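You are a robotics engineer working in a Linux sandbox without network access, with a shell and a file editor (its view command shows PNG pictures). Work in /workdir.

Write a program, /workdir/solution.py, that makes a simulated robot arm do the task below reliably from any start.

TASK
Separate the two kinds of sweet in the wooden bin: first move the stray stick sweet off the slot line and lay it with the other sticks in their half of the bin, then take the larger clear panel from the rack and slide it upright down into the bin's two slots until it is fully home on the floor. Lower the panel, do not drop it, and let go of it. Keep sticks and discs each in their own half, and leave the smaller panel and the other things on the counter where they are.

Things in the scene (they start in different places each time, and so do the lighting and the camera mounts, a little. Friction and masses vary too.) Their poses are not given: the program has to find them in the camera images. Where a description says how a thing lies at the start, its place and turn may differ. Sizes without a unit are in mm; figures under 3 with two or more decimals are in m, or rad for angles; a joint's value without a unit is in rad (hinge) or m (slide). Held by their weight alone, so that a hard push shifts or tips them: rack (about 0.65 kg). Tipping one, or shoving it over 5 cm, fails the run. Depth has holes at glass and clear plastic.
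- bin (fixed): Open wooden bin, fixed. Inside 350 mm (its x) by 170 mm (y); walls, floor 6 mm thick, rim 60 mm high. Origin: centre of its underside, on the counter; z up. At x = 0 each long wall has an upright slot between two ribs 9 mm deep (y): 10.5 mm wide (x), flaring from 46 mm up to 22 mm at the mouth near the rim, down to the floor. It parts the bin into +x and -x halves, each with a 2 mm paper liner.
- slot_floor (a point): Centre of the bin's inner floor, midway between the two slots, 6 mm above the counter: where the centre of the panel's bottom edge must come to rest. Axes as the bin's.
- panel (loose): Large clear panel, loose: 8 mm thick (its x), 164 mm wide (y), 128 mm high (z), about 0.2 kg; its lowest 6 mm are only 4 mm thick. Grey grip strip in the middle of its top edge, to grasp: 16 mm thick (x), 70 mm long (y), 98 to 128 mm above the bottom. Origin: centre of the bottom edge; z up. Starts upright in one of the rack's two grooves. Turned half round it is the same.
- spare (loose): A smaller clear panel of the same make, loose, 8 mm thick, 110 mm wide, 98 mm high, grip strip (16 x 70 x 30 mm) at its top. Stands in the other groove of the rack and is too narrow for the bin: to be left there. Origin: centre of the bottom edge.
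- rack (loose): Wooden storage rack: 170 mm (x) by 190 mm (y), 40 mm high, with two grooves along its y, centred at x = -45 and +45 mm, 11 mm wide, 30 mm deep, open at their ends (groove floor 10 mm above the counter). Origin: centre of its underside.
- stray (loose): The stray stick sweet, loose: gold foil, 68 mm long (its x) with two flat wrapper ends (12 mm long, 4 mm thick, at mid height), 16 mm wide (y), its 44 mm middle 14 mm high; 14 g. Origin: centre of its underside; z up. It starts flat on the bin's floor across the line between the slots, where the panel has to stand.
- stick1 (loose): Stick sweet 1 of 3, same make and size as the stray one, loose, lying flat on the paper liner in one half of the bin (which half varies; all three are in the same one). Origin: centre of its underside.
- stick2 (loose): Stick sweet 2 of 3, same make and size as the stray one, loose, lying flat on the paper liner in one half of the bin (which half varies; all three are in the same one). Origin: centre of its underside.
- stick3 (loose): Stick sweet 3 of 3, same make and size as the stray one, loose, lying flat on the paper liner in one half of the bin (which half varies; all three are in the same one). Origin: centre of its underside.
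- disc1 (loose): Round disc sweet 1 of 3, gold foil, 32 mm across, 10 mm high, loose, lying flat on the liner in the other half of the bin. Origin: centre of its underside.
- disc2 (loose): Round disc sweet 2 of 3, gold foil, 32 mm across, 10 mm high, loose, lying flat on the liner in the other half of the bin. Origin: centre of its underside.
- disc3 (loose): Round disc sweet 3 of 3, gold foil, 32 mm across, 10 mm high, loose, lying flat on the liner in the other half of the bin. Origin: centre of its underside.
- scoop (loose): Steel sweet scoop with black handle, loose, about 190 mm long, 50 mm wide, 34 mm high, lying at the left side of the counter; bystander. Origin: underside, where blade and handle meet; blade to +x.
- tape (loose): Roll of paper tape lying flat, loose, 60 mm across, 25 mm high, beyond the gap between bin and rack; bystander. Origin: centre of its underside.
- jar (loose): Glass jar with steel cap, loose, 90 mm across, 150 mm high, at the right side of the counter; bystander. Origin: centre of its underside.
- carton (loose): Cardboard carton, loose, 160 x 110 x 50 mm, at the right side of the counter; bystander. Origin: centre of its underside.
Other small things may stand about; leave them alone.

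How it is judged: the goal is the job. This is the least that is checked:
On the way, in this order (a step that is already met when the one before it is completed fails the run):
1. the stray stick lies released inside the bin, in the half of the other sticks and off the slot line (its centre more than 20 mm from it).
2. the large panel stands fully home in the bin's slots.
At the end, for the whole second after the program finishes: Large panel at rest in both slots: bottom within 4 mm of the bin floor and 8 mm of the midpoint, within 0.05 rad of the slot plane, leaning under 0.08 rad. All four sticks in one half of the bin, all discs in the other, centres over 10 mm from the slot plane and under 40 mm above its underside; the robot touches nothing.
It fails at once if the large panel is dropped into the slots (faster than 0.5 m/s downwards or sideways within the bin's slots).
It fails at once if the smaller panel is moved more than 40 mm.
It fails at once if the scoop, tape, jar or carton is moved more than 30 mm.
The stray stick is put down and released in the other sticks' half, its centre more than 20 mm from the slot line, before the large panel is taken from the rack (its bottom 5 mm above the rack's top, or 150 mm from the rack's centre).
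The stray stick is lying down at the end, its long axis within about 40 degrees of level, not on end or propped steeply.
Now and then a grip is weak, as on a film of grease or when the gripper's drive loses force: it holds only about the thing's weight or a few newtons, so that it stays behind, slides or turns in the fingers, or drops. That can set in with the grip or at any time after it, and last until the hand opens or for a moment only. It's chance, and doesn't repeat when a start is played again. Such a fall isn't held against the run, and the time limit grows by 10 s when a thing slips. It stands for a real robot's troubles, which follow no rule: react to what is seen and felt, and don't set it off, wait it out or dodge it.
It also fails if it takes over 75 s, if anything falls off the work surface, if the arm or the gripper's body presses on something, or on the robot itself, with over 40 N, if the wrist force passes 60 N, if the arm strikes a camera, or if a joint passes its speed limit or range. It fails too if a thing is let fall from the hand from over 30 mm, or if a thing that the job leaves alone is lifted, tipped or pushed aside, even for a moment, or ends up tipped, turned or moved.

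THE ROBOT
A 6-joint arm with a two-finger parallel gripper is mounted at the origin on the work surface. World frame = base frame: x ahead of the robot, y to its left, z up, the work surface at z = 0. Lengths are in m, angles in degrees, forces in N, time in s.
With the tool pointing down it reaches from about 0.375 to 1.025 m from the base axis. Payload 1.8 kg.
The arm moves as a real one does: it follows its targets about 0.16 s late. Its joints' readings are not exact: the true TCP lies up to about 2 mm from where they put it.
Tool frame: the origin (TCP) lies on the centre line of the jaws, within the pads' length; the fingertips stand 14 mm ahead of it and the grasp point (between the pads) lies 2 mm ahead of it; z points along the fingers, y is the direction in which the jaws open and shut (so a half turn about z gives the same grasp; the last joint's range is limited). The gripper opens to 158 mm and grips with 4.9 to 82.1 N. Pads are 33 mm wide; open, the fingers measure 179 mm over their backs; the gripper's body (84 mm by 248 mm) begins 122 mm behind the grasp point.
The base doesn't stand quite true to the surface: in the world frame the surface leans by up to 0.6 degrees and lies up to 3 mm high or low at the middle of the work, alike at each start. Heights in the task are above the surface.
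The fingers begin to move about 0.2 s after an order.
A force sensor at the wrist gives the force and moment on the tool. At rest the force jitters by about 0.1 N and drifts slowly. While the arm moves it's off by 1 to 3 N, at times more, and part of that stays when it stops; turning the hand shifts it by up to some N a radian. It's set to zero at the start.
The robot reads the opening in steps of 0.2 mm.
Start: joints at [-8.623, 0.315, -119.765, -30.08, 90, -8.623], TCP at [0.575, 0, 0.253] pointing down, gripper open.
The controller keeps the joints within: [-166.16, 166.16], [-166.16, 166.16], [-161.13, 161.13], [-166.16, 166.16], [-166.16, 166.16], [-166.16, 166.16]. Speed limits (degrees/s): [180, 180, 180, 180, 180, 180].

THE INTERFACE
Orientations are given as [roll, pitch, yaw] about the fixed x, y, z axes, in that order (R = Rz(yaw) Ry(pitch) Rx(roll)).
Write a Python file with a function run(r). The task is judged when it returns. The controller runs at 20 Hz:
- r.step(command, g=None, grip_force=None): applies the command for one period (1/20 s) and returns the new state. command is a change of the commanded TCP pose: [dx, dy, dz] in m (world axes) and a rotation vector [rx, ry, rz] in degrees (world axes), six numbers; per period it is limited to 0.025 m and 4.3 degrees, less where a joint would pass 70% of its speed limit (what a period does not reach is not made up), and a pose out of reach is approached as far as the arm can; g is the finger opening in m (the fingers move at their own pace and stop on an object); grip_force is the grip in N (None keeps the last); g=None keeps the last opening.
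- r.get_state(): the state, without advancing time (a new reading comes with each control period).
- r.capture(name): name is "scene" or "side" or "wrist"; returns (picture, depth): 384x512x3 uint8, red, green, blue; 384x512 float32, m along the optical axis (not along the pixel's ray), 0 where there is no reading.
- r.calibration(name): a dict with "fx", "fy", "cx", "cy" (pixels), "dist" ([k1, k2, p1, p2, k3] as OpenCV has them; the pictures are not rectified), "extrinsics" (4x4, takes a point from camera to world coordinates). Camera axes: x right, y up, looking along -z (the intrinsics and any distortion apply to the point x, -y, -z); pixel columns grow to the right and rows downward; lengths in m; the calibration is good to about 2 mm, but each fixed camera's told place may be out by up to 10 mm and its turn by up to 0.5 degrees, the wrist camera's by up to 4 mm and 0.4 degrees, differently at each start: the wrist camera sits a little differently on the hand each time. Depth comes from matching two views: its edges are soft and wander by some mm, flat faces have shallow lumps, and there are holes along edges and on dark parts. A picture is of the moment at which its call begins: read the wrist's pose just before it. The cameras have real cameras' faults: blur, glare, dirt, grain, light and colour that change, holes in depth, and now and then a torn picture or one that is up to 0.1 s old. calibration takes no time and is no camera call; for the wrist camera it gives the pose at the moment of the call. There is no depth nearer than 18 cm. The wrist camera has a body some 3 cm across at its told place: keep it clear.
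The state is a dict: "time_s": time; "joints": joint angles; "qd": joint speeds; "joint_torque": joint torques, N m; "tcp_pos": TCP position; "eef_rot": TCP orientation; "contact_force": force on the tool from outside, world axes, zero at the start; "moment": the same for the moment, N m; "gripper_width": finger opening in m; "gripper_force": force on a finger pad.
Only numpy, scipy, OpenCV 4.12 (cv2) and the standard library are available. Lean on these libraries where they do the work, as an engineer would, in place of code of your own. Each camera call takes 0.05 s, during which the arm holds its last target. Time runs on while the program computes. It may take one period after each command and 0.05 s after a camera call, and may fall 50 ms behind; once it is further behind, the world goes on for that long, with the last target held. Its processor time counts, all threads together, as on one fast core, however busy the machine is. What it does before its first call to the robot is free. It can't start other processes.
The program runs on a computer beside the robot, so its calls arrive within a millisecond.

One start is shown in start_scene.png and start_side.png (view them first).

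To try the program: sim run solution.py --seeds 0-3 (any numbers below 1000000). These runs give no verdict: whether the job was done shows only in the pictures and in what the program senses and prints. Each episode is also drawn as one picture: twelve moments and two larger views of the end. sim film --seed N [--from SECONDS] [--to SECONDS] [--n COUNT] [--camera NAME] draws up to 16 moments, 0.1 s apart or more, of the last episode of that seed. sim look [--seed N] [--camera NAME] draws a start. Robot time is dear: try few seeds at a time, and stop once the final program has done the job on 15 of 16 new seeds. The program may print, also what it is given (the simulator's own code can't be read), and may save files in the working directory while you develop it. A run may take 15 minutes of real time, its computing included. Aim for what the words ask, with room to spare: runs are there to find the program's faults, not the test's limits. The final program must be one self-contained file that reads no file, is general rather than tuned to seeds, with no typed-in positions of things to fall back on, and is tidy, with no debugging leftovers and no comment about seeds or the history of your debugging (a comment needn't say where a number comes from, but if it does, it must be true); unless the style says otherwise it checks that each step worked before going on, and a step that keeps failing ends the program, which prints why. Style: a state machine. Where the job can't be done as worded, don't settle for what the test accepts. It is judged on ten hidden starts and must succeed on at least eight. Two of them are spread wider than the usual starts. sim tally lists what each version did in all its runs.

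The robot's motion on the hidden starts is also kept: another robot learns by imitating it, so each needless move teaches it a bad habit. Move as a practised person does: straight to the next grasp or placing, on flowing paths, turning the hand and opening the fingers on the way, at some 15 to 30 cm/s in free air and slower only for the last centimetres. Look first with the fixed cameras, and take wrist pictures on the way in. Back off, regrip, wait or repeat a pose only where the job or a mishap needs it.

View /workdir/start_scene.png

View /workdir/start_side.png

```bash
cd /workdir; ls -la; sim --help; sim run --help; sim look --help; sim film --help; nproc; python3 -c "import matplotlib; print('mpl')"
```

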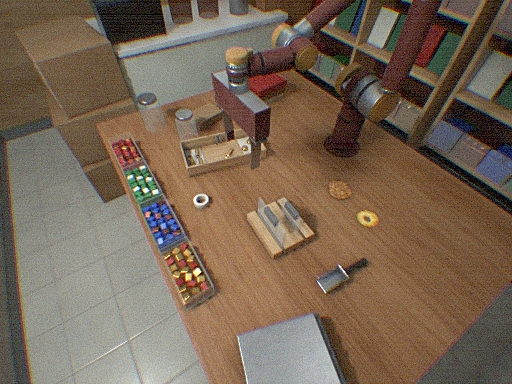

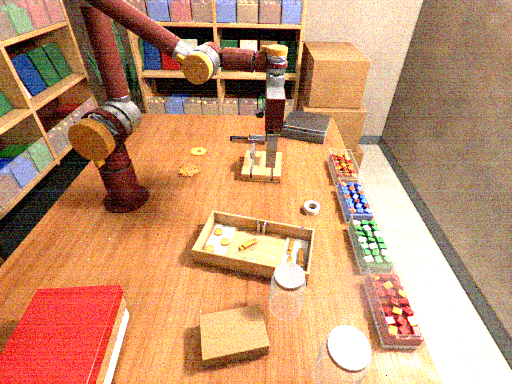

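```text
total 888
drwxr-xr-x  3 agent agent   4096 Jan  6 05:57 .
drwxr-xr-x 23 root  root    4096 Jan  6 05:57 ..
drwxr-xr-x  2 agent agent   4096 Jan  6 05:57 pics
-rw-r--r--  1 agent agent 435557 Jan  1  1970 start_scene.png
-rw-r--r--  1 agent agent 455557 Jan  1  1970 start_side.png
usage: sim [-h] {run,look,film,tally} ...

positional arguments:
  {run,look,film,tally}

options:
  -h, --help            show this help message and exit
usage: sim run [-h] [--seeds SEEDS] [--film] program

positional arguments:
  program

options:
  -h, --help     show this help message and exit
  --seeds SEEDS
  --film
usage: sim look [-h] [--seed SEED] [--camera CAMERA]

options:
  -h, --help       show this help message and exit
  --seed SEED
  --camera CAMERA
usage: sim film [-h] [--seed SEED] [--from START] [--to STOP] [--n N]
                [--camera CAMERA]

options:
  -h, --help       show this help message and exit
  --seed SEED
  --from START
  --to STOP
  --n N
  --camera CAMERA
4
Traceback (most recent call last):
  File "<string>", line 1, in <module>
    import matplotlib; print('mpl')
    ^^^^^^^^^^^^^^^^^
ModuleNotFoundError: No module named 'matplotlib'
```

```bash
cd /workdir; mkdir -p data; cat > probe.py <<'E'
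import numpy as np, pickle, time, os
def run(r):
    out={}
    s=r.get_state(); print(s)
    for n in ("scene","side","wrist"):
        c=r.calibration(n); out[n]=(r.capture(n),c,r.get_state())
        print(n,c)
    k=len(os.listdir('data'))
    pickle.dump(out,open('data/p%d.pkl'%k,'wb'))
E
sim run probe.py --seeds 0-5 | cut -c1-300 | head -90; ls data pics; python3 -c "import cv2,scipy,sys;print(cv2.__version__,scipy.__version__,sys.version)"
```

```text
seed 0: ran (1.45 s)
  peaks (forces smoothed over 0.04 s; joint_speed as a share of its limit): {'wrist_N': 0.25, 'joint_speed': 0.0}
  printed:
    {'time_s': 0.0, 'joints': array([  -8.62011922,    0.59901777, -119.77960726,  -29.70335969,
             90.00172773,   -8.62355   ]), 'qd': array([-0.15243067, -0.01944912,  0.00315852,  0.1019505 , -0.38214496,
           -0.00163182]), 'joint_torque': array([ 5.30873843e-02, -2.45686763e+01,  3.08554713e+01, -5.47764111e+00,
            1.09180507e-02,  3.71574044e-03]), 'tcp_pos': array([5.72713535e-01, 4.03587530e-04, 2.48252679e-01]), 'eef_rot': array([-1.79897037e+02,  6.67371952e-01,  4.02025595e-03]), 'contact_force': array([0., 0., 0.]), 'moment': array([-8.65814297e-05, -1.21822838e-03,  7.36919014e-04]), 'gripp
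    scene {'fx': 270.992, 'fy': 270.25600000000003, 'cx': 253.12399999999997, 'cy': 185.908, 'dist': array([ 0.057, -0.05 ,  0.   ,  0.   ,  0.   ]), 'extrinsics': array([[-0.84102097, -0.40082042,  0.36335482,  0.93764406],
           [ 0.54078775, -0.64177525,  0.54375834,  0.63877148],
           [ 0.01524268,  0.65381   ,  0.75650522,  0.8893276 ],
           [ 0.        ,  0.        ,  0.        ,  1.        ]])}
    side {'fx': 293.08000000000004, 'fy': 293.168, 'cx': 257.48400000000004, 'cy': 186.324, 'dist': array([-0.0326 ,  0.03686, -0.00016, -0.00024, -0.01284]), 'extrinsics': array([[ 9.99990242e-01,  4.31478197e-03,  9.48267022e-04,
             5.46187585e-01],
           [-1.98428927e-03,  6.30466989e-01, -7.76213526e-01,
            -8.73008210e-01],
           [-3.94704318e-03,  7.76204070e-01,  6.30469399e-01,
             7.57417007e-01],
           [ 0.00000000e+00,  0.00000000e+00,  0.00000000e+00,
             1.00000000e+00]])}
    wrist {'fx': 272.288, 'fy': 271.96, 'cx': 255.5, 'cy': 191.5, 'dist': array([-0.18379,  0.02   ,  0.     ,  0.     ,  0.     ]), 'extrinsics': array([[ 0.00116639,  0.97663969,  0.21488032,  0.6465788 ],
           [-0.99999711,  0.00159126, -0.00180424, -0.00357417],
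           [-0.00210402, -0.21487759,  0.97663872,  0.4626501 ],
           [ 0.        ,  0.        ,  0.        ,  1.        ]])}
seed 1: ran (1.45 s)
  peaks (forces smoothed over 0.04 s; joint_speed as a share of its limit): {'wrist_N': 0.25, 'joint_speed': 0.0}
  printed:
    {'time_s': 0.0, 'joints': array([  -8.61995281,    0.59917028, -119.77983934,  -29.70352533,
             90.00177474,   -8.62310983]), 'qd': array([-0.20869684,  0.02021461,  0.01515913,  0.13242774, -0.22557375,
            0.06936318]), 'joint_torque': array([ 5.49842414e-02, -2.45801466e+01,  3.08598006e+01, -5.47634208e+00,
            2.05840122e-02,  8.36252148e-03]), 'tcp_pos': array([5.72712230e-01, 4.05690415e-04, 2.48249466e-01]), 'eef_rot': array([-1.79896963e+02,  6.67582159e-01,  3.74684045e-03]), 'contact_force': array([0., 0., 0.]), 'moment': array([0.01411996, 0.00941276, 0.00532056]), 'gripper_force': 0.0,
    scene {'fx': 270.992, 'fy': 270.25600000000003, 'cx': 253.12399999999997, 'cy': 185.908, 'dist': array([ 0.057, -0.05 ,  0.   ,  0.   ,  0.   ]), 'extrinsics': array([[-0.82799655, -0.41855834,  0.3731362 ,  0.94182163],
           [ 0.56064624, -0.62967926,  0.53775443,  0.61835009],
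           [ 0.00987453,  0.65445623,  0.75603541,  0.84717132],
           [ 0.        ,  0.        ,  0.        ,  1.        ]])}
    side {'fx': 293.08000000000004, 'fy': 293.168, 'cx': 257.48400000000004, 'cy': 186.324, 'dist': array([-0.0326 ,  0.03686, -0.00016, -0.00024, -0.01284]), 'extrinsics': array([[ 9.99167497e-01,  4.07956420e-02,  1.68215571e-04,
             5.45987966e-01],
           [-2.60581826e-02,  6.41379137e-01, -7.66781438e-01,
            -8.59033049e-01],
           [-3.13892310e-02,  7.66138707e-01,  6.41908247e-01,
             7.72260008e-01],
           [ 0.00000000e+00,  0.00000000e+00,  0.00000000e+00,
             1.00000000e+00]])}
    wrist {'fx': 272.288, 'fy': 271.96, 'cx': 255.5, 'cy': 191.5, 'dist': array([-0.18379,  0.02   ,  0.     ,  0.     ,  0.     ]), 'extrinsics': array([[ 0.00116639,  0.97663969,  0.21488032,  0.64657823],
           [-0.99999711,  0.00159126, -0.00180424, -0.00357939],
           [-0.00210402, -0.21487759,  0.97663872,  0.46265134],
           [ 0.        ,  0.        ,  0.        ,  1.        ]])}
seed 2: ran (1.45 s)
  peaks (forces smoothed over 0.04 s; joint_speed as a share of its limit): {'wrist_N': 0.25, 'joint_speed': 0.0}
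  printed:
    {'time_s': 0.0, 'joints': array([  -8.61972882,    0.59917598, -119.77973231,  -29.70337521,
             90.00159369,   -8.62297633]), 'qd': array([-0.21884341, -0.03058592,  0.13638166,  0.16517097, -0.26499909,
           -0.0614603 ]), 'joint_torque': array([ 5.31188077e-02, -2.45878570e+01,  3.08551294e+01, -5.47781548e+00,
            1.17117558e-02, -6.08402527e-03]), 'tcp_pos': array([5.72712261e-01, 4.06993324e-04, 2.48249943e-01]), 'eef_rot': array([-1.79897136e+02,  6.67657786e-01,  3.83744855e-03]), 'contact_force': array([0., 0., 0.]), 'moment': array([-0.00021676,  0.00205132,  0.00154689]), 'gripper_force': 0
    scene {'fx': 270.992, 'fy': 270.25600000000003, 'cx': 253.12399999999997, 'cy': 185.908, 'dist': array([ 0.057, -0.05 ,  0.   ,  0.   ,  0.   ]), 'extrinsics': array([[-0.8327948 , -0.41930096,  0.36144091,  0.95552043],
           [ 0.55347648, -0.61792935,  0.55841482,  0.64807499],
           [-0.01079893,  0.665094  ,  0.74668156,  0.87094462],
           [ 0.        ,  0.        ,  0.        ,  1.        ]])}
    side {'fx': 293.08000000000004, 'fy': 293.168, 'cx': 257.48400000000004, 'cy': 186.324, 'dist': array([-0.0326 ,  0.03686, -0.00016, -0.00024, -0.01284]), 'extrinsics': array([[ 0.99986709,  0.00584299, -0.01522071,  0.54355242],
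           [-0.01529206,  0.65983615, -0.75125389, -0.85254388],
           [ 0.00565361,  0.7513868 ,  0.6598378 ,  0.794718  ],
           [ 0.        ,  0.        ,  0.        ,  1.        ]])}
    wrist {'fx': 272.288, 'fy': 271.96, 'cx': 255.5, 'cy': 191.5, 'dist': array([-0.18379,  0.02   ,  0.     ,  0.     ,  0.     ]), 'extrinsics': array([[ 0.00116639,  0.97663969,  0.21488032,  0.64657969],
           [-0.99999711,  0.00159126, -0.00180424, -0.0035802 ],
           [-0.00210402, -0.21487759,  0.97663872,  0.46265034],
           [ 0.        ,  0.        ,  0.        ,  1.        ]])}
seed 3: ran (1.45 s)
  peaks (forces smoothed over 0.04 s; joint_speed as a share of its limit): {'wrist_N': 0.25, 'joint_speed': 0.0}
  printed:
    {'time_s': 0.0, 'joints': array([  -8.61989022,    0.59914604, -119.77989852,  -29.70339412,
             90.00199871,   -8.62319752]), 'qd': array([-0.23224308,  0.04652503,  0.09354449,  0.18136761, -0.33037471,
           -0.04235282]), 'joint_torque': array([ 4.57977113e-02, -2.46008114e+01,  3.08531588e+01, -5.46800201e+00,
            1.58394551e-02, -1.03753223e-03]), 'tcp_pos': array([5.72711240e-01, 4.07617676e-04, 2.48248675e-01]), 'eef_rot': array([-1.79896715e+02,  6.67712691e-01,  3.89735048e-03]), 'contact_force': array([0., 0., 0.]), 'moment': array([-0.01111586,  0.00174105,  0.0084739 ]), 'gripper_force': 0
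    scene {'fx': 270.992, 'fy': 270.25600000000003, 'cx': 253.12399999999997, 'cy': 185.908, 'dist': array([ 0.057, -0.05 ,  0.   ,  0.   ,  0.   ]), 'extrinsics': array([[-0.83461853, -0.41481711,  0.36240678,  0.95605887],
           [ 0.55082188, -0.6253287 ,  0.55277416,  0.63354428],
           [-0.00267681,  0.66097714,  0.75040126,  0.87256535],
           [ 0.        ,  0.        ,  0.        ,  1.        ]])}
    side {'fx': 293.08000000000004, 'fy': 293.168, 'cx': 257.48400000000004, 'cy': 186.324, 'dist': array([-0.0326 ,  0.03686, -0.00016, -0.00024, -0.01284]), 'extrinsics': array([[ 0.99992865,  0.00677892, -0.00983598,  0.52566613],
           [-0.01189359,  0.64179938, -0.76678035, -0.8453085 ],
           [ 0.00111478,  0.76684262,  0.64183421,  0.76005231],
           [ 0.        ,  0.        ,  0.        ,  1.        ]])}
    wrist {'fx': 272.288, 'fy': 271.96, 'cx': 255.5, 'cy': 191.5, 'dist': array([-0.18379,  0.02   ,  0.     ,  0.     ,  0.     ]), 'extrinsics': array([[ 0.00116639,  0.97663969,  0.21488032,  0.64657768],
           [-0.99999711,  0.00159126, -0.00180424, -0.00357554],
           [-0.00210402, -0.21487759,  0.97663872,  0.46265117],
           [ 0.        ,  0.        ,  0.        ,  1.        ]])}
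seed 4: ran (1.45 s)
  peaks (forces smoothed over 0.04 s; joint_speed as a share of its limit): {'wrist_N': 0.25, 'joint_speed': 0.0}
  printed:
    {'time_s': 0.0, 'joints': array([  -8.61991359,    0.59917729, -119.7797793 ,  -29.70326068,
             90.00180945,   -8.62320886]), 'qd': array([-0.20201085,  0.0251388 ,  0.06149675,  0.09949512, -0.35185515,
            0.01772281]), 'joint_torque': array([ 5.15933318e-02, -2.45946439e+01,  3.08531196e+01, -5.47434669e+00,
data:
p0.pkl
p1.pkl
p2.pkl
p3.pkl
p4.pkl
p5.pkl

pics:
4.12.0 1.16.1 3.13.15 (main, Aug  5 2026, 12:25:43) [GCC 15.3.0]
```

```bash
cd /workdir; cat > viz.py <<'E'
import numpy as np, cv2, pickle
def K(c): return np.array([[c['fx'],0,c['cx']],[0,c['fy'],c['cy']],[0,0,1]])
def cloud(d,c):
    v,u=np.mgrid[:384,:512]
    n=cv2.undistortPoints(np.stack([u,v],-1).reshape(-1,1,2).astype(np.float32),K(c),np.array(c['dist'])).reshape(384,512,2)
    P=np.stack([n[...,0]*d,-n[...,1]*d,-d],-1); E=c['extrinsics']
    return P@E[:3,:3].T+E[:3,3]
def proj(P,c):
    E=c['extrinsics']; q=(P-E[:3,3])@E[:3,:3]; x=q[...,0]/-q[...,2]; y=q[...,1]/q[...,2]
    k1,k2,p1,p2,k3=c['dist']; r=x*x+y*y; f=1+r*(k1+r*(k2+r*k3))
    return np.stack([c['fx']*(x*f+2*p1*x*y+p2*(r+2*x*x))+c['cx'],c['fy']*(y*f+p1*(r+2*y*y)+2*p2*x*y)+c['cy']],-1)
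def hmap(d,c,lo=-.01,hi=.15):
    z=cloud(d,c)[...,2]; h=cv2.applyColorMap(np.clip((z-lo)/(hi-lo)*255,0,255).astype(np.uint8),cv2.COLORMAP_TURBO); h[d==0]=0; return h
E
cat > v1.py <<'E'
from viz import *
for name in('scene','side','wrist'):
  rows=[]
  for k in range(3):
    (im,d),c,s=pickle.load(open(f'data/p{k}.pkl','rb'))[name]
    a=im[...,::-1];b=hmap(d,c)
    if name=='scene': a,b=[cv2.resize(x[90:300,130:410],None,fx=2.5,fy=2.5,interpolation=cv2.INTER_CUBIC) for x in(a,b)]
    if name=='side': a,b=[cv2.resize(x[110:320,120:400],None,fx=2.5,fy=2.5,interpolation=cv2.INTER_CUBIC) for x in(a,b)]
    rows.append(np.hstack([a,b]))
  cv2.imwrite(f'pics/{name}.png',np.vstack(rows))
E
python3 v1.py
```

View /workdir/pics/scene.png

View /workdir/pics/side.png

View /workdir/pics/wrist.png

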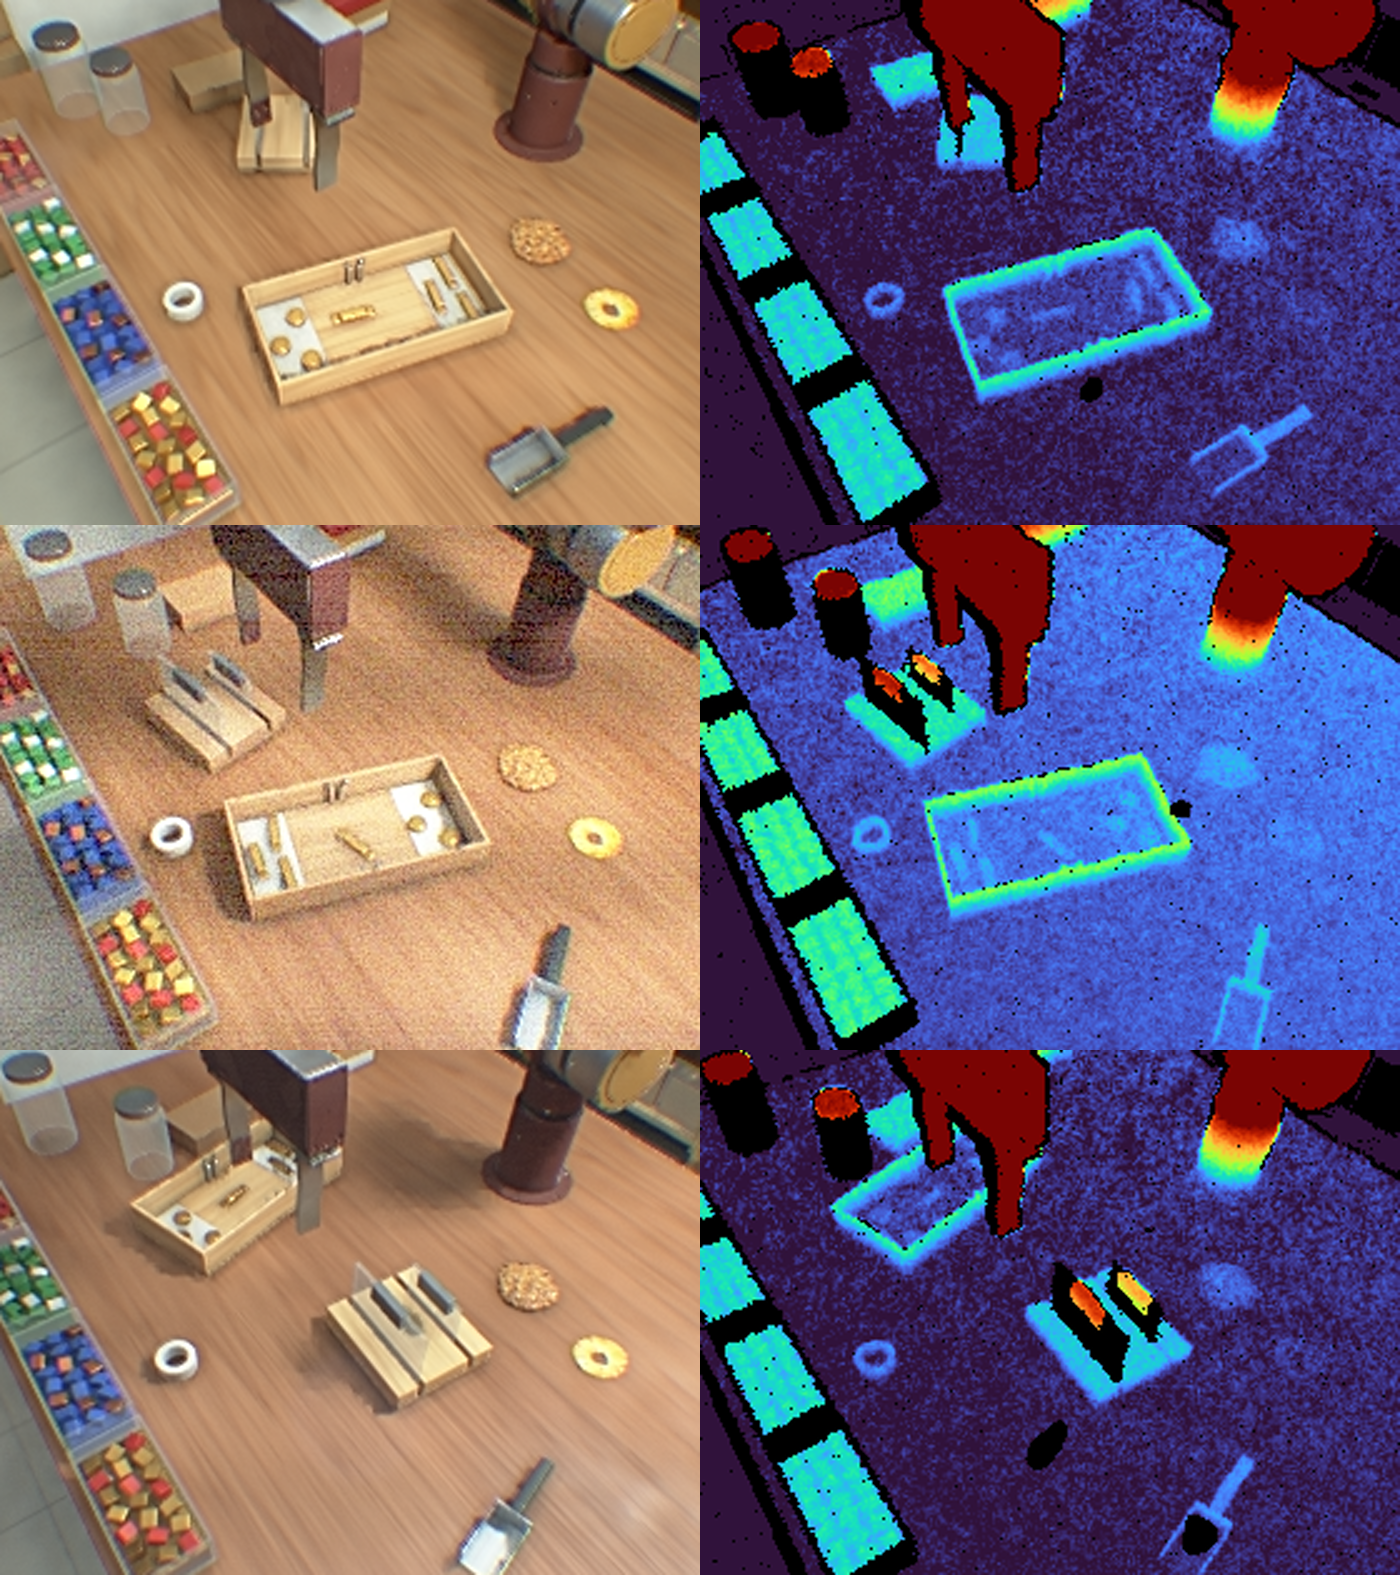

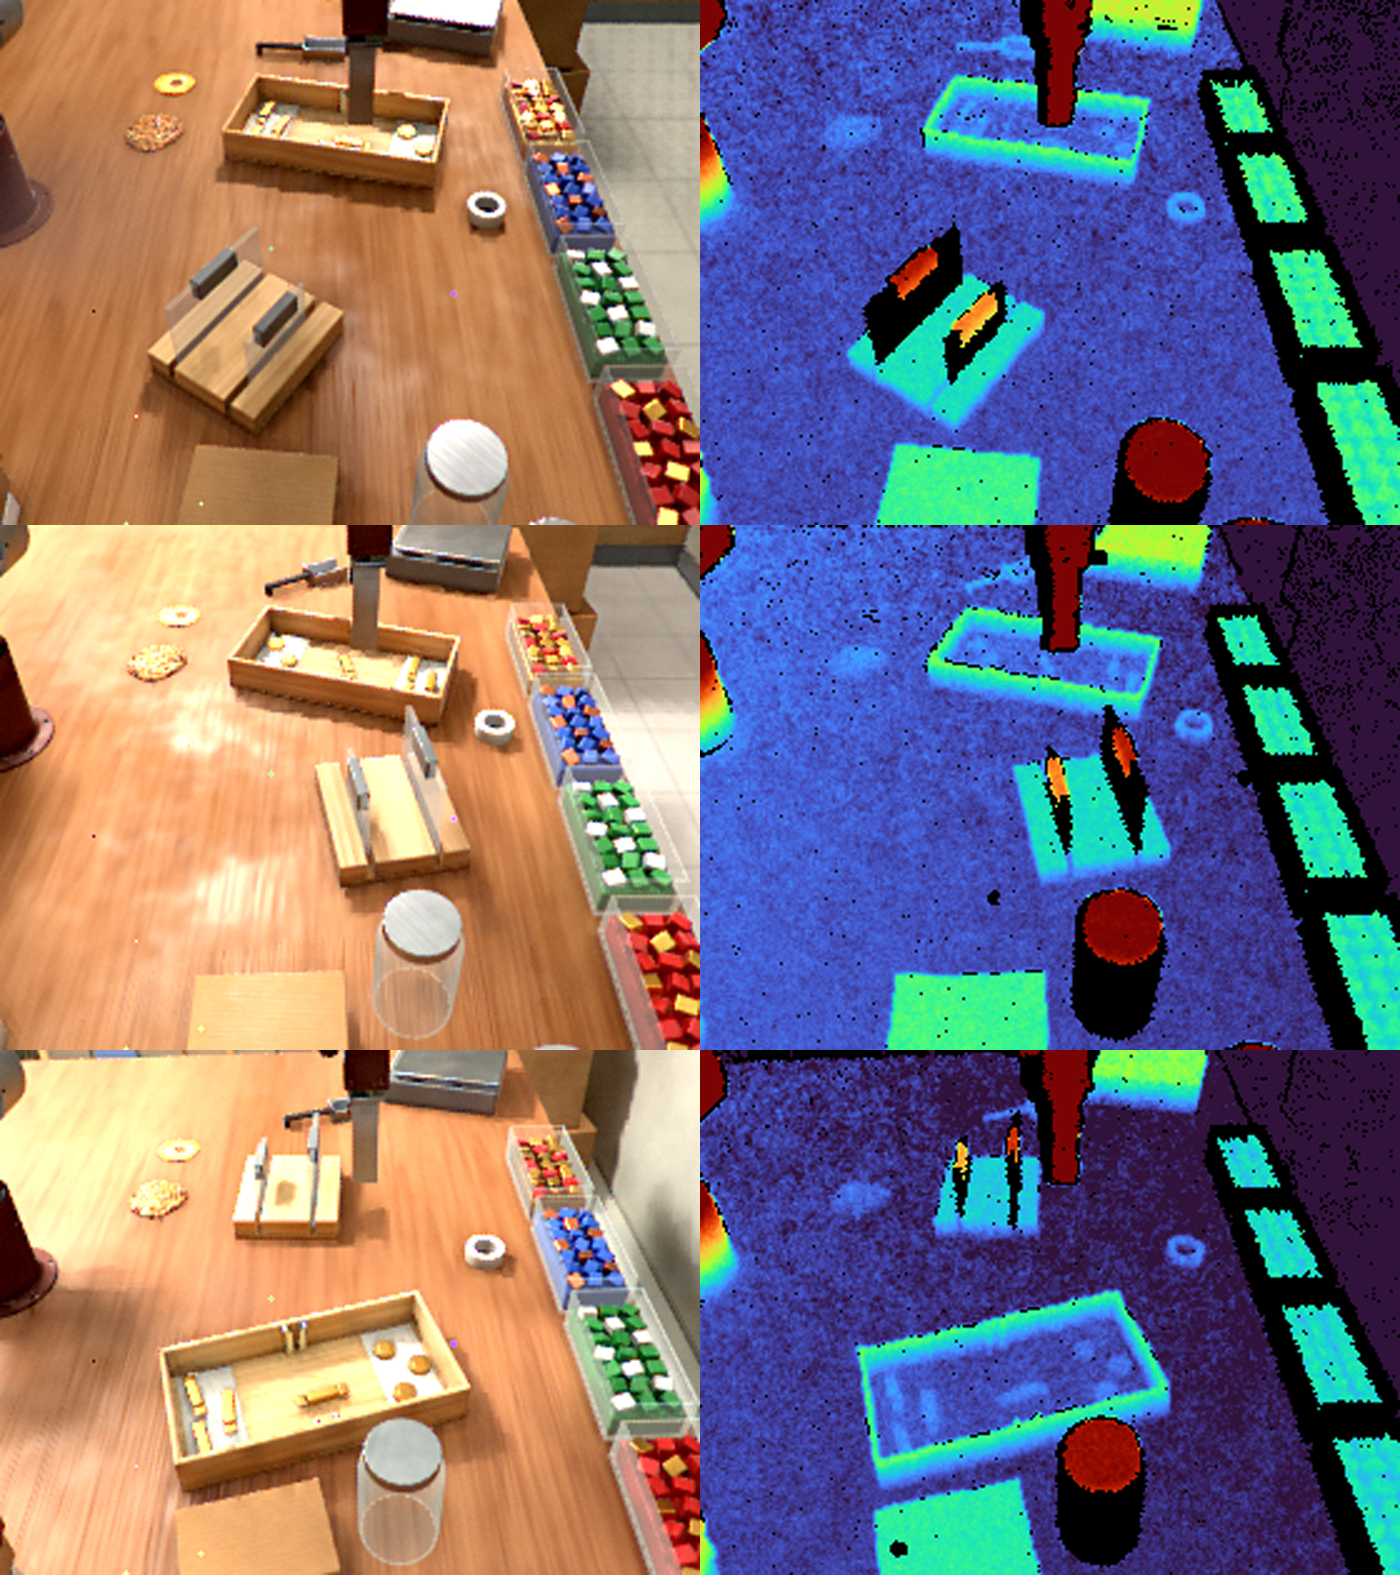

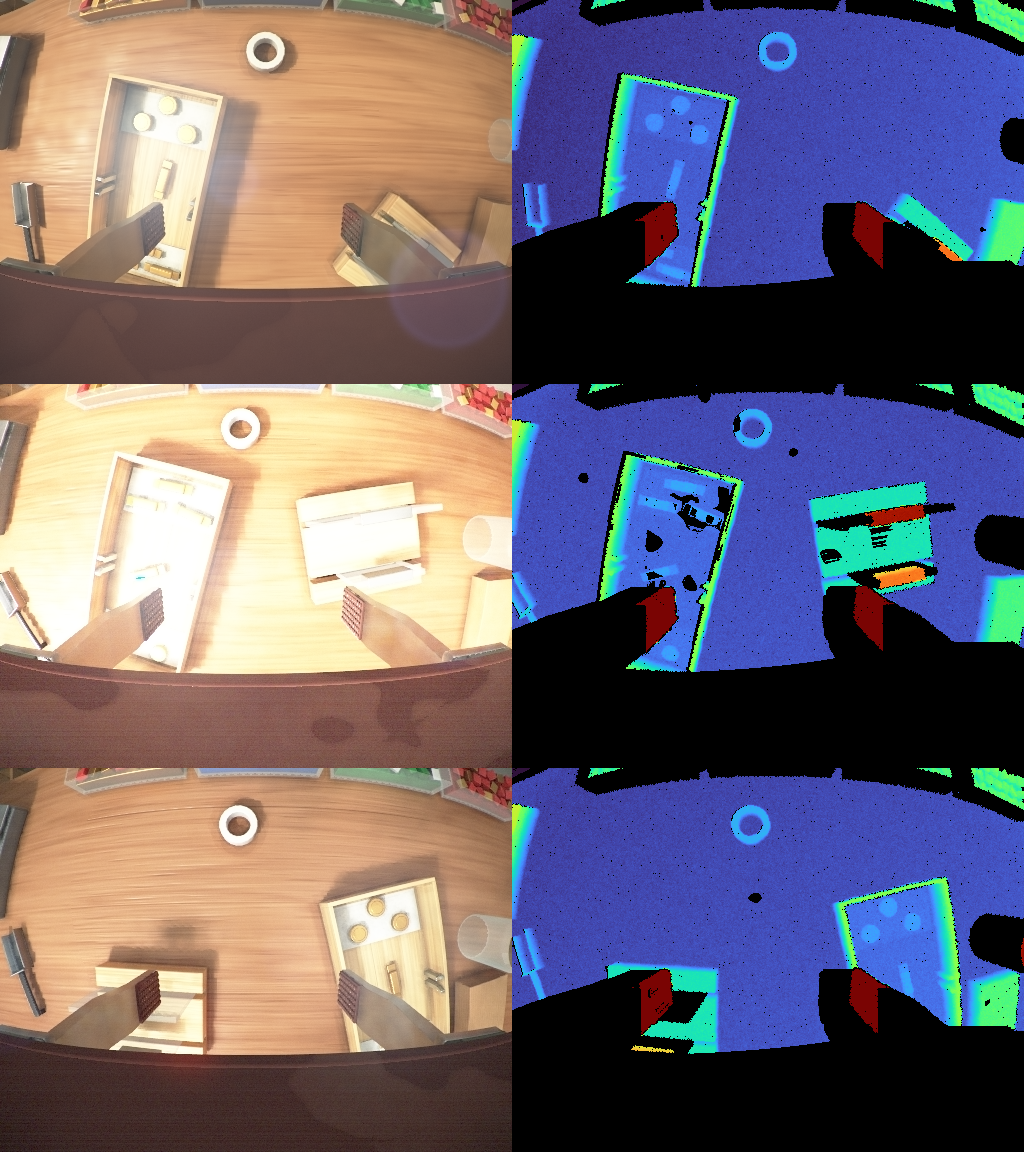

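```bash
cd /workdir; cat > v2.py <<'E'
from viz import *
def plane(P):
    m=(abs(P[:,2])<.03)&(P[:,0]>.25)&(P[:,0]<.9)&(abs(P[:,1])<.5); Q=P[m][::5]
    A=np.c_[Q[:,0]-.6,Q[:,1],np.ones(len(Q))]; c=np.array([0,0,np.median(Q[:,2])])
    for t in(.012,.008,.005,.004):
        k=abs(A@c-Q[:,2])<t; c=np.linalg.lstsq(A[k],Q[k,2],rcond=None)[0]
    return c,np.std((A@c-Q[:,2])[k])
ims=[]
for k in range(6):
    D=pickle.load(open(f'data/p{k}.pkl','rb')); row=[]
    for name in('scene','side','wrist'):
        (im,d),c,s=D[name]; P=cloud(d,c)[d>0]; pl,sd=plane(P); print(k,name,np.degrees(pl[:2]).round(2),(pl[2]*1e3).round(1),(sd*1e3).round(1))
        z=P[:,2]-(P[:,0]-.6)*pl[0]-P[:,1]*pl[1]-pl[2]
        H=np.full((200,300),-1.); i=((1.05-P[:,0])/.004).astype(int); j=((.6-P[:,1])/.004).astype(int); m=(i>=0)&(i<200)&(j>=0)&(j<300)&(z<.2)
        np.maximum.at(H,(i[m],j[m]),z[m]); h=cv2.applyColorMap(np.clip((H+.01)/.17*255,0,255).astype(np.uint8),cv2.COLORMAP_TURBO);h[H==-1]=0; row.append(h)
    ims.append(np.hstack(row))
cv2.imwrite('pics/a.png',cv2.resize(np.vstack(ims),None,fx=1.4,fy=1.4,interpolation=0))
(im,d),c,s=D['wrist']
from scipy.spatial.transform import Rotation as R
Rt=R.from_euler('xyz',s['eef_rot'],degrees=True).as_matrix()
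print(Rt.T@(c['extrinsics'][:3,3]-s['tcp_pos']),Rt.T@c['extrinsics'][:3,:3],s)
for k in range(6):
    (im,d),c,s=pickle.load(open(f'data/p{k}.pkl','rb'))['wrist']
    Q=(cloud(d,c)[d>0]-s['tcp_pos'])@Rt; Q=Q[Q[:,2]<.05]*1e3
    for sg in(-1,1):
        q=Q[Q[:,1]*sg>0]; print(k,sg,len(q),np.percentile(q,[1,50,99],axis=0).T.round(1).tolist())
E
python3 v2.py
```

View /workdir/pics/a.png

```text
0 scene [-0.51  0.24] -7.9 2.1
0 side [-0.07  0.03] 2.6 2.0
0 wrist [-0.27 -0.47] 2.0 1.2
1 scene [-0.87  0.12] 5.2 2.1
1 side [-0.86  0.01] 1.2 2.0
1 wrist [-0.34 -0.  ] 3.8 1.2
2 scene [-0.49 -0.02] -7.7 2.1
2 side [-0.76 -0.31] -6.5 2.0
2 wrist [-0.39 -0.25] 3.6 1.2
3 scene [-0.33 -0.39] -0.3 2.1
3 side [-0.46 -0.76] -7.1 2.1
3 wrist [-0.38 -0.14] 4.9 1.1
4 scene [-0.67 -0.44] 3.5 2.1
4 side [-0.56 -0.1 ] 5.7 2.1
4 wrist [-0.26 -0.35] 0.9 1.1
5 scene [-0.82 -0.21] 6.5 2.1
5 side [-0.74  0.04] -2.0 2.0
5 wrist [-0.38 -0.25] -0.8 1.2
[ 0.07133478  0.00359241 -0.21520876] [[ 1.13646778e-03  9.79067775e-01  2.03531326e-01]
 [ 9.99999305e-01 -1.17650583e-03  7.57227617e-05]
 [ 3.13593507e-04  2.03531098e-01 -9.79068432e-01]] {'time_s': 0.15, 'joints': array([  -8.62059955,    0.59989386, -119.77391897,  -29.70109764,
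         90.00098003,   -8.62312379]), 'qd': array([-0.09702334, -0.05099943,  0.09645449, -0.01751884, -0.1402676 ,
        0.00646759]), 'joint_torque': array([ 4.74964002e-02, -2.45950318e+01,  3.10585464e+01, -5.46543745e+00,
        1.96217897e-02, -7.80591722e-03]), 'tcp_pos': array([5.72750483e-01, 3.89340673e-04, 2.48292006e-01]), 'eef_rot': array([-1.79898163e+02,  6.64963501e-01,  3.10944193e-03]), 'contact_force': array([ 0.17980375, -0.20372385,  0.1776097 ]), 'moment': array([-0.01527711,  0.01430069, -0.0137398 ]), 'gripper_force': 0.0, 'gripper_width': 0.157878}
0 -1 1426 [[-21.1, 1.5, 15.0], [-89.6, -79.7, -77.5], [-46.8, -25.7, 16.6]]
0 1 1375 [[-16.8, 1.1, 14.6], [79.0, 80.8, 92.1], [-47.5, -26.0, 10.7]]
1 -1 1360 [[-20.8, 1.6, 15.4], [-88.1, -79.0, -77.1], [-47.0, -26.9, 18.3]]
1 1 1344 [[-15.6, 2.3, 15.8], [79.2, 81.0, 89.9], [-47.2, -26.1, 9.0]]
2 -1 1355 [[-19.6, 1.5, 15.6], [-91.0, -82.7, -81.0], [-46.8, -24.9, 13.5]]
2 1 1299 [[-15.2, 2.9, 16.1], [75.4, 77.1, 91.9], [-46.0, -26.1, 10.7]]
3 -1 1279 [[-20.9, 3.3, 17.8], [-89.7, -79.9, -78.2], [-46.5, -26.7, 13.6]]
3 1 1309 [[-13.4, 4.2, 18.0], [78.2, 79.7, 88.7], [-46.7, -25.9, 7.8]]
4 -1 1151 [[-15.6, 3.8, 21.0], [-89.1, -80.4, -77.4], [-46.1, -29.6, 23.1]]
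4 1 1367 [[-11.4, 6.4, 20.4], [79.3, 81.2, 91.7], [-46.7, -24.7, 12.8]]
5 -1 1375 [[-19.4, 4.9, 18.1], [-89.5, -81.1, -78.4], [-45.9, -25.0, 26.9]]
5 1 1368 [[-12.6, 4.4, 19.0], [78.3, 80.8, 92.2], [-46.6, -26.5, 14.0]]
```

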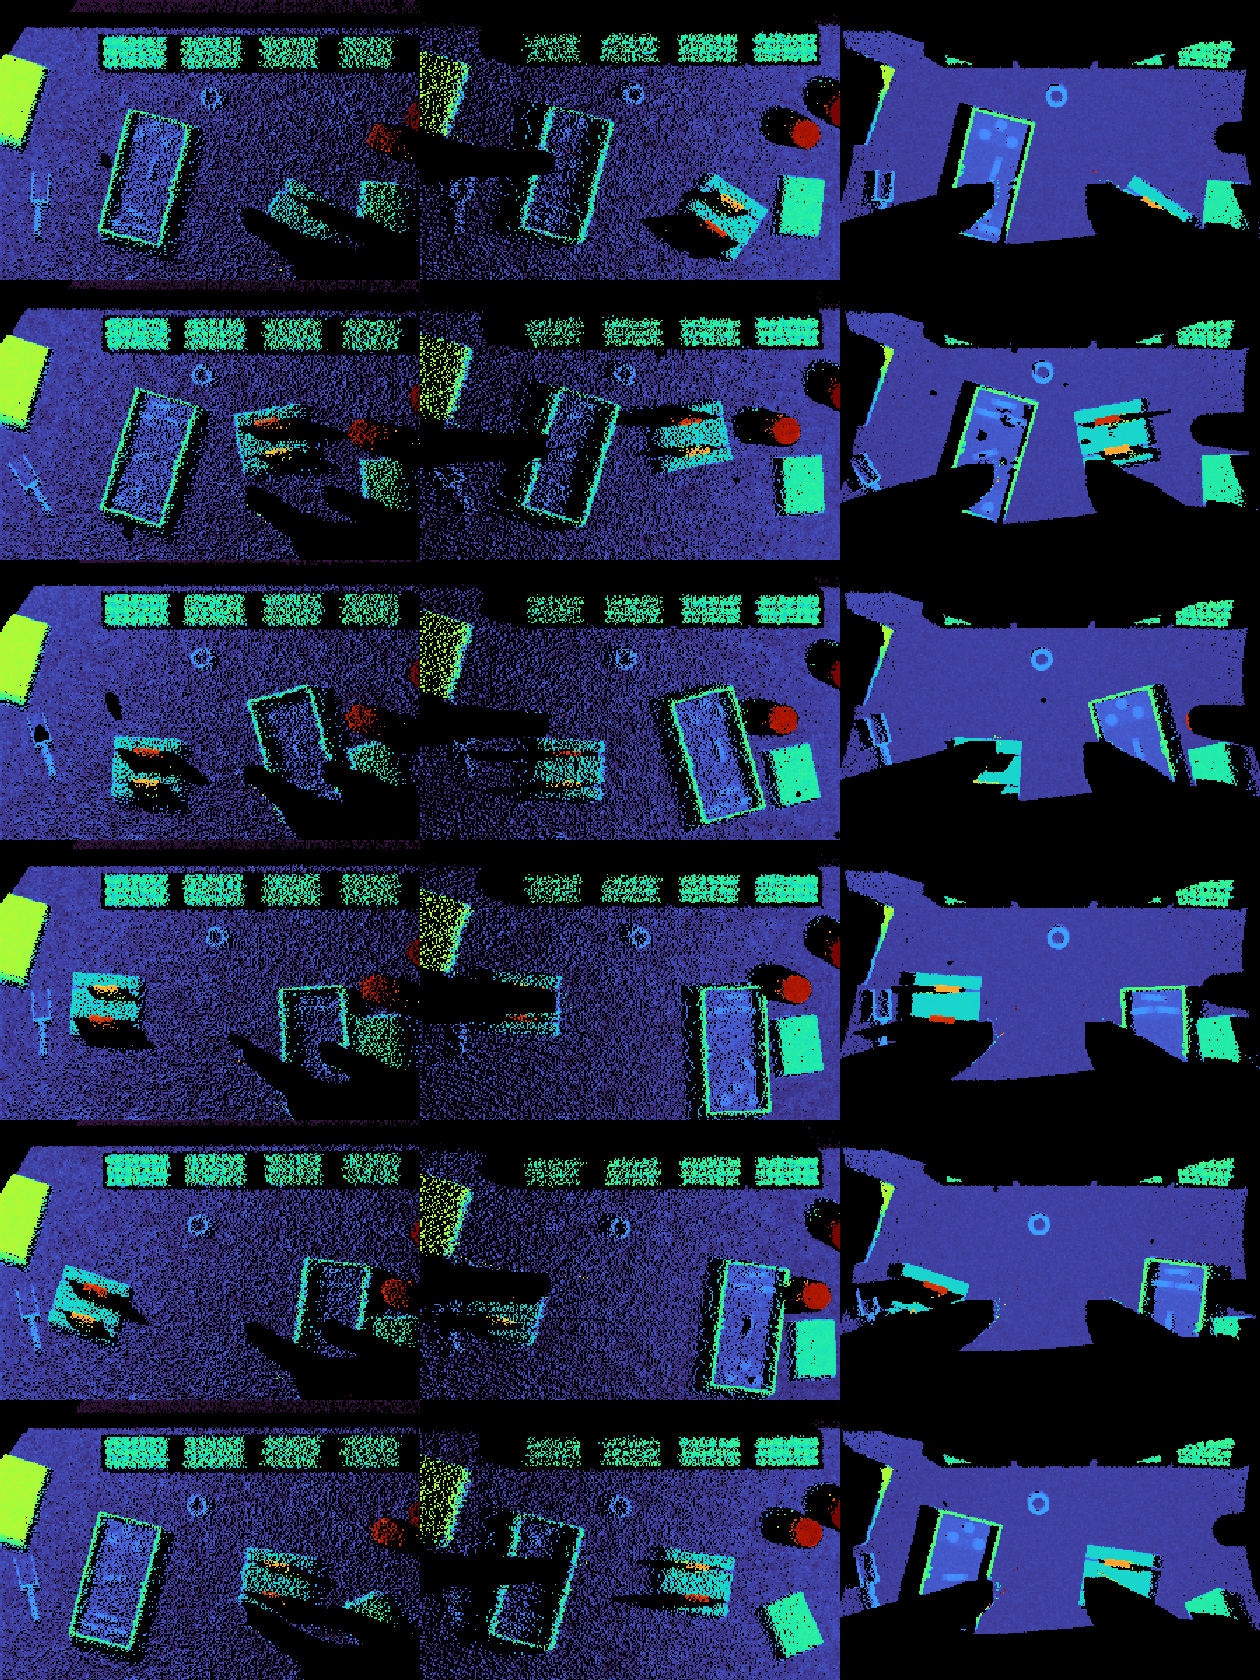

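```bash
cd /workdir; cat > base.py <<'E'
import numpy as np, cv2
from scipy.spatial.transform import Rotation
_rays={}
def rays(name,c):
    if name not in _rays:
        v,u=np.mgrid[:384,:512]
        K=np.array([[c['fx'],0,c['cx']],[0,c['fy'],c['cy']],[0,0,1]])
        n=cv2.undistortPoints(np.stack([u,v],-1).reshape(-1,1,2).astype(np.float32),K,np.array(c['dist'])).reshape(384,512,2)
        _rays[name]=np.dstack([n[...,0],-n[...,1],-np.ones((384,512),np.float32)])
    return _rays[name]
def pts(name,d,c):
    E=np.array(c['extrinsics'],np.float32); m=d>0
    return (rays(name,c)[m]*d[m][:,None])@E[:3,:3].T+E[:3,3]
def level(P):
    Q=P[::7]; Q=Q[(abs(Q[:,2])<.03)&(Q[:,0]>.2)&(Q[:,0]<.9)&(abs(Q[:,1])<.55)]
    A=np.c_[Q[:,:2],np.ones(len(Q))]; c=np.array([0,0,np.median(Q[:,2])])
    for t in(.012,.008,.005,.004):
        k=abs(A@c-Q[:,2])<t; c=np.linalg.lstsq(A[k],Q[k,2],rcond=None)[0]
    P=P.copy(); P[:,2]-=P[:,:2]@c[:2]+c[2]; return P,c
G=.008;LO=np.array([.15,-.64]);SH=(110,160)
def occ(P,lo,hi):
    q=P[(P[:,2]>lo)&(P[:,2]<hi)]; ij=np.floor((q[:,:2]-LO)/G).astype(int); ij=ij[((ij>=0)&(ij<SH)).all(1)]
    M=np.zeros(SH,np.float32); M[ij[:,0],ij[:,1]]=1; return M
def match(layers,kern):
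    g=np.arange(-27,28)*G; X,Y=np.meshgrid(g,g,indexing='ij'); best=(-9,)
    for a in np.radians(np.arange(-90,90,5)):
        x=abs(X*np.cos(a)+Y*np.sin(a)); y=abs(-X*np.sin(a)+Y*np.cos(a))
        S=sum(cv2.filter2D(L,-1,k.astype(np.float32),borderType=cv2.BORDER_CONSTANT) for L,k in zip(layers,kern(x,y)))
        ij=np.unravel_index(S.argmax(),SH)
        if S[ij]>best[0]: best=(S[ij],*(LO+(np.array(ij)+.5)*G),a)
    return best
def u(m): return m/m.sum()
def kbin(x,y):
    d=np.maximum(x-.178,y-.088); return [u(abs(d)<.008)-u(d<-.02)-.5*u((d>.02)&(d<.035))]
def krack(x,y):
    d=np.maximum(x-.085,y-.095)
    return [u(d<0)-u((d>.01)&(d<.035)), u((abs(x-.045)<.01)&(y<.035))-u((x<.025)&(y<.06))]
def survey(P):
    b=match([occ(P,.042,.07)],kbin); k=match([occ(P,.028,.052),occ(P,.085,.145)],krack); return b,k
E
cat > v3.py <<'E'
from base import *; import pickle,time
for k in range(6):
    D=pickle.load(open(f'data/p{k}.pkl','rb')); t=time.process_time()
    P=np.vstack([level(pts(n,D[n][0][1],D[n][1]))[0] for n in D]); t1=time.process_time()
    b,r=survey(P); print(np.round(b,3),np.round(r,3),t1-t,time.process_time()-t1)
E
OMP_NUM_THREADS=1 python3 v3.py
cat > probe2.py <<'E'
exec(open('/workdir/base.py').read())
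import pickle,os
def run(r):
    log=[];shots=[]
    def shot(n,tag):
        s=r.get_state();c=r.calibration(n);im,d=r.capture(n);shots.append((tag,im,d,c,s));return pts(n,d,c)
    P=np.vstack([level(shot(n,n))[0] for n in('scene','side','wrist')])
    b,k=survey(P); s=r.get_state()
    q=np.r_[s['tcp_pos'],0.]
    r.step([0,0,0,0,-.6,0])
    def go(t,T,g=None,wait=8):
        nonlocal q
        q0=q.copy();n=int(T*20)
        for i in range(1,n+wait+1):
            a=min(i/n,1);a=a**3*(10-15*a+6*a*a);qn=q0+(np.array(t)-q0)*a;d=qn-q;q=qn
            s=r.step([*d[:3],0,0,np.degrees(d[3])],g);log.append((q.copy(),s))
    go([b[1],b[2],.15,b[3]],1.4,.045);shot('wrist','bin0')
    sg=1 if b[3]<0 else -1
    go([b[1],b[2],.12,b[3]+sg*np.pi/2],2.1,.03);shot('wrist','bin90')
    ax=np.array([np.cos(k[4-1]),np.sin(k[3])]); c=np.array(k[1:3])
    t=P[(P[:,2]>.12)&(P[:,2]<.145)&(np.linalg.norm(P[:,:2]-c,axis=1)<.09)]; p=np.median(t[:,:2],0)
    go([b[1],b[2],.22,b[3]+sg*np.pi/2],.6,.05,0)
    go([*p,.23,k[3]+sg*np.pi/2],1.8,.05);shot('wrist','rack')
    go([*p,.17,k[3]+sg*np.pi/2],.6,.05);shot('wrist','rack2')
    pickle.dump((log,shots,b,k),open('data/q%d.pkl'%len([f for f in os.listdir('data') if f[0]=='q']),'wb'))
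E
sim run probe2.py --seeds 0-2
```

```text
[ 0.941  0.546  0.188 -0.262] [ 1.656  0.434 -0.268 -0.611] 0.10195068499999999 0.184383018
[ 0.92   0.546  0.172 -0.262] [ 1.872  0.602 -0.18   0.262] 0.03254559800000001 0.1846332719999999
[ 0.865  0.498 -0.244  0.262] [1.855 0.458 0.18  0.   ] 0.035731762999999916 0.18573142500000006
[ 0.868  0.45  -0.3    0.087] [ 1.813  0.578  0.3   -0.087] 0.03506667199999991 0.14074220999999998
[ 0.849  0.458 -0.34  -0.087] [ 1.651  0.53   0.348 -0.349] 0.02164093300000003 0.12622504499999998
[ 0.906  0.538  0.268 -0.262] [ 1.75   0.538 -0.188 -0.175] 0.020641533000000045 0.12776949400000004
seed 0: ran (9.93 s, 0.13 s of it while the program computed)
  peaks (forces smoothed over 0.04 s; joint_speed as a share of its limit): {'wrist_N': 3.38, 'joint_speed': 0.44}
seed 1: ran (9.96 s, 0.16 s of it while the program computed)
  peaks (forces smoothed over 0.04 s; joint_speed as a share of its limit): {'wrist_N': 3.34, 'joint_speed': 0.44}
seed 2: ran (9.87 s, 0.07 s of it while the program computed)
  peaks (forces smoothed over 0.04 s; joint_speed as a share of its limit): {'wrist_N': 3.39, 'joint_speed': 0.44}
seed 0 drawn, picture: /workdir/pics/film_9_0.png
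seed 1 drawn, picture: /workdir/pics/film_9_1.png
seed 2 drawn, picture: /workdir/pics/film_9_2.png
3 run
```

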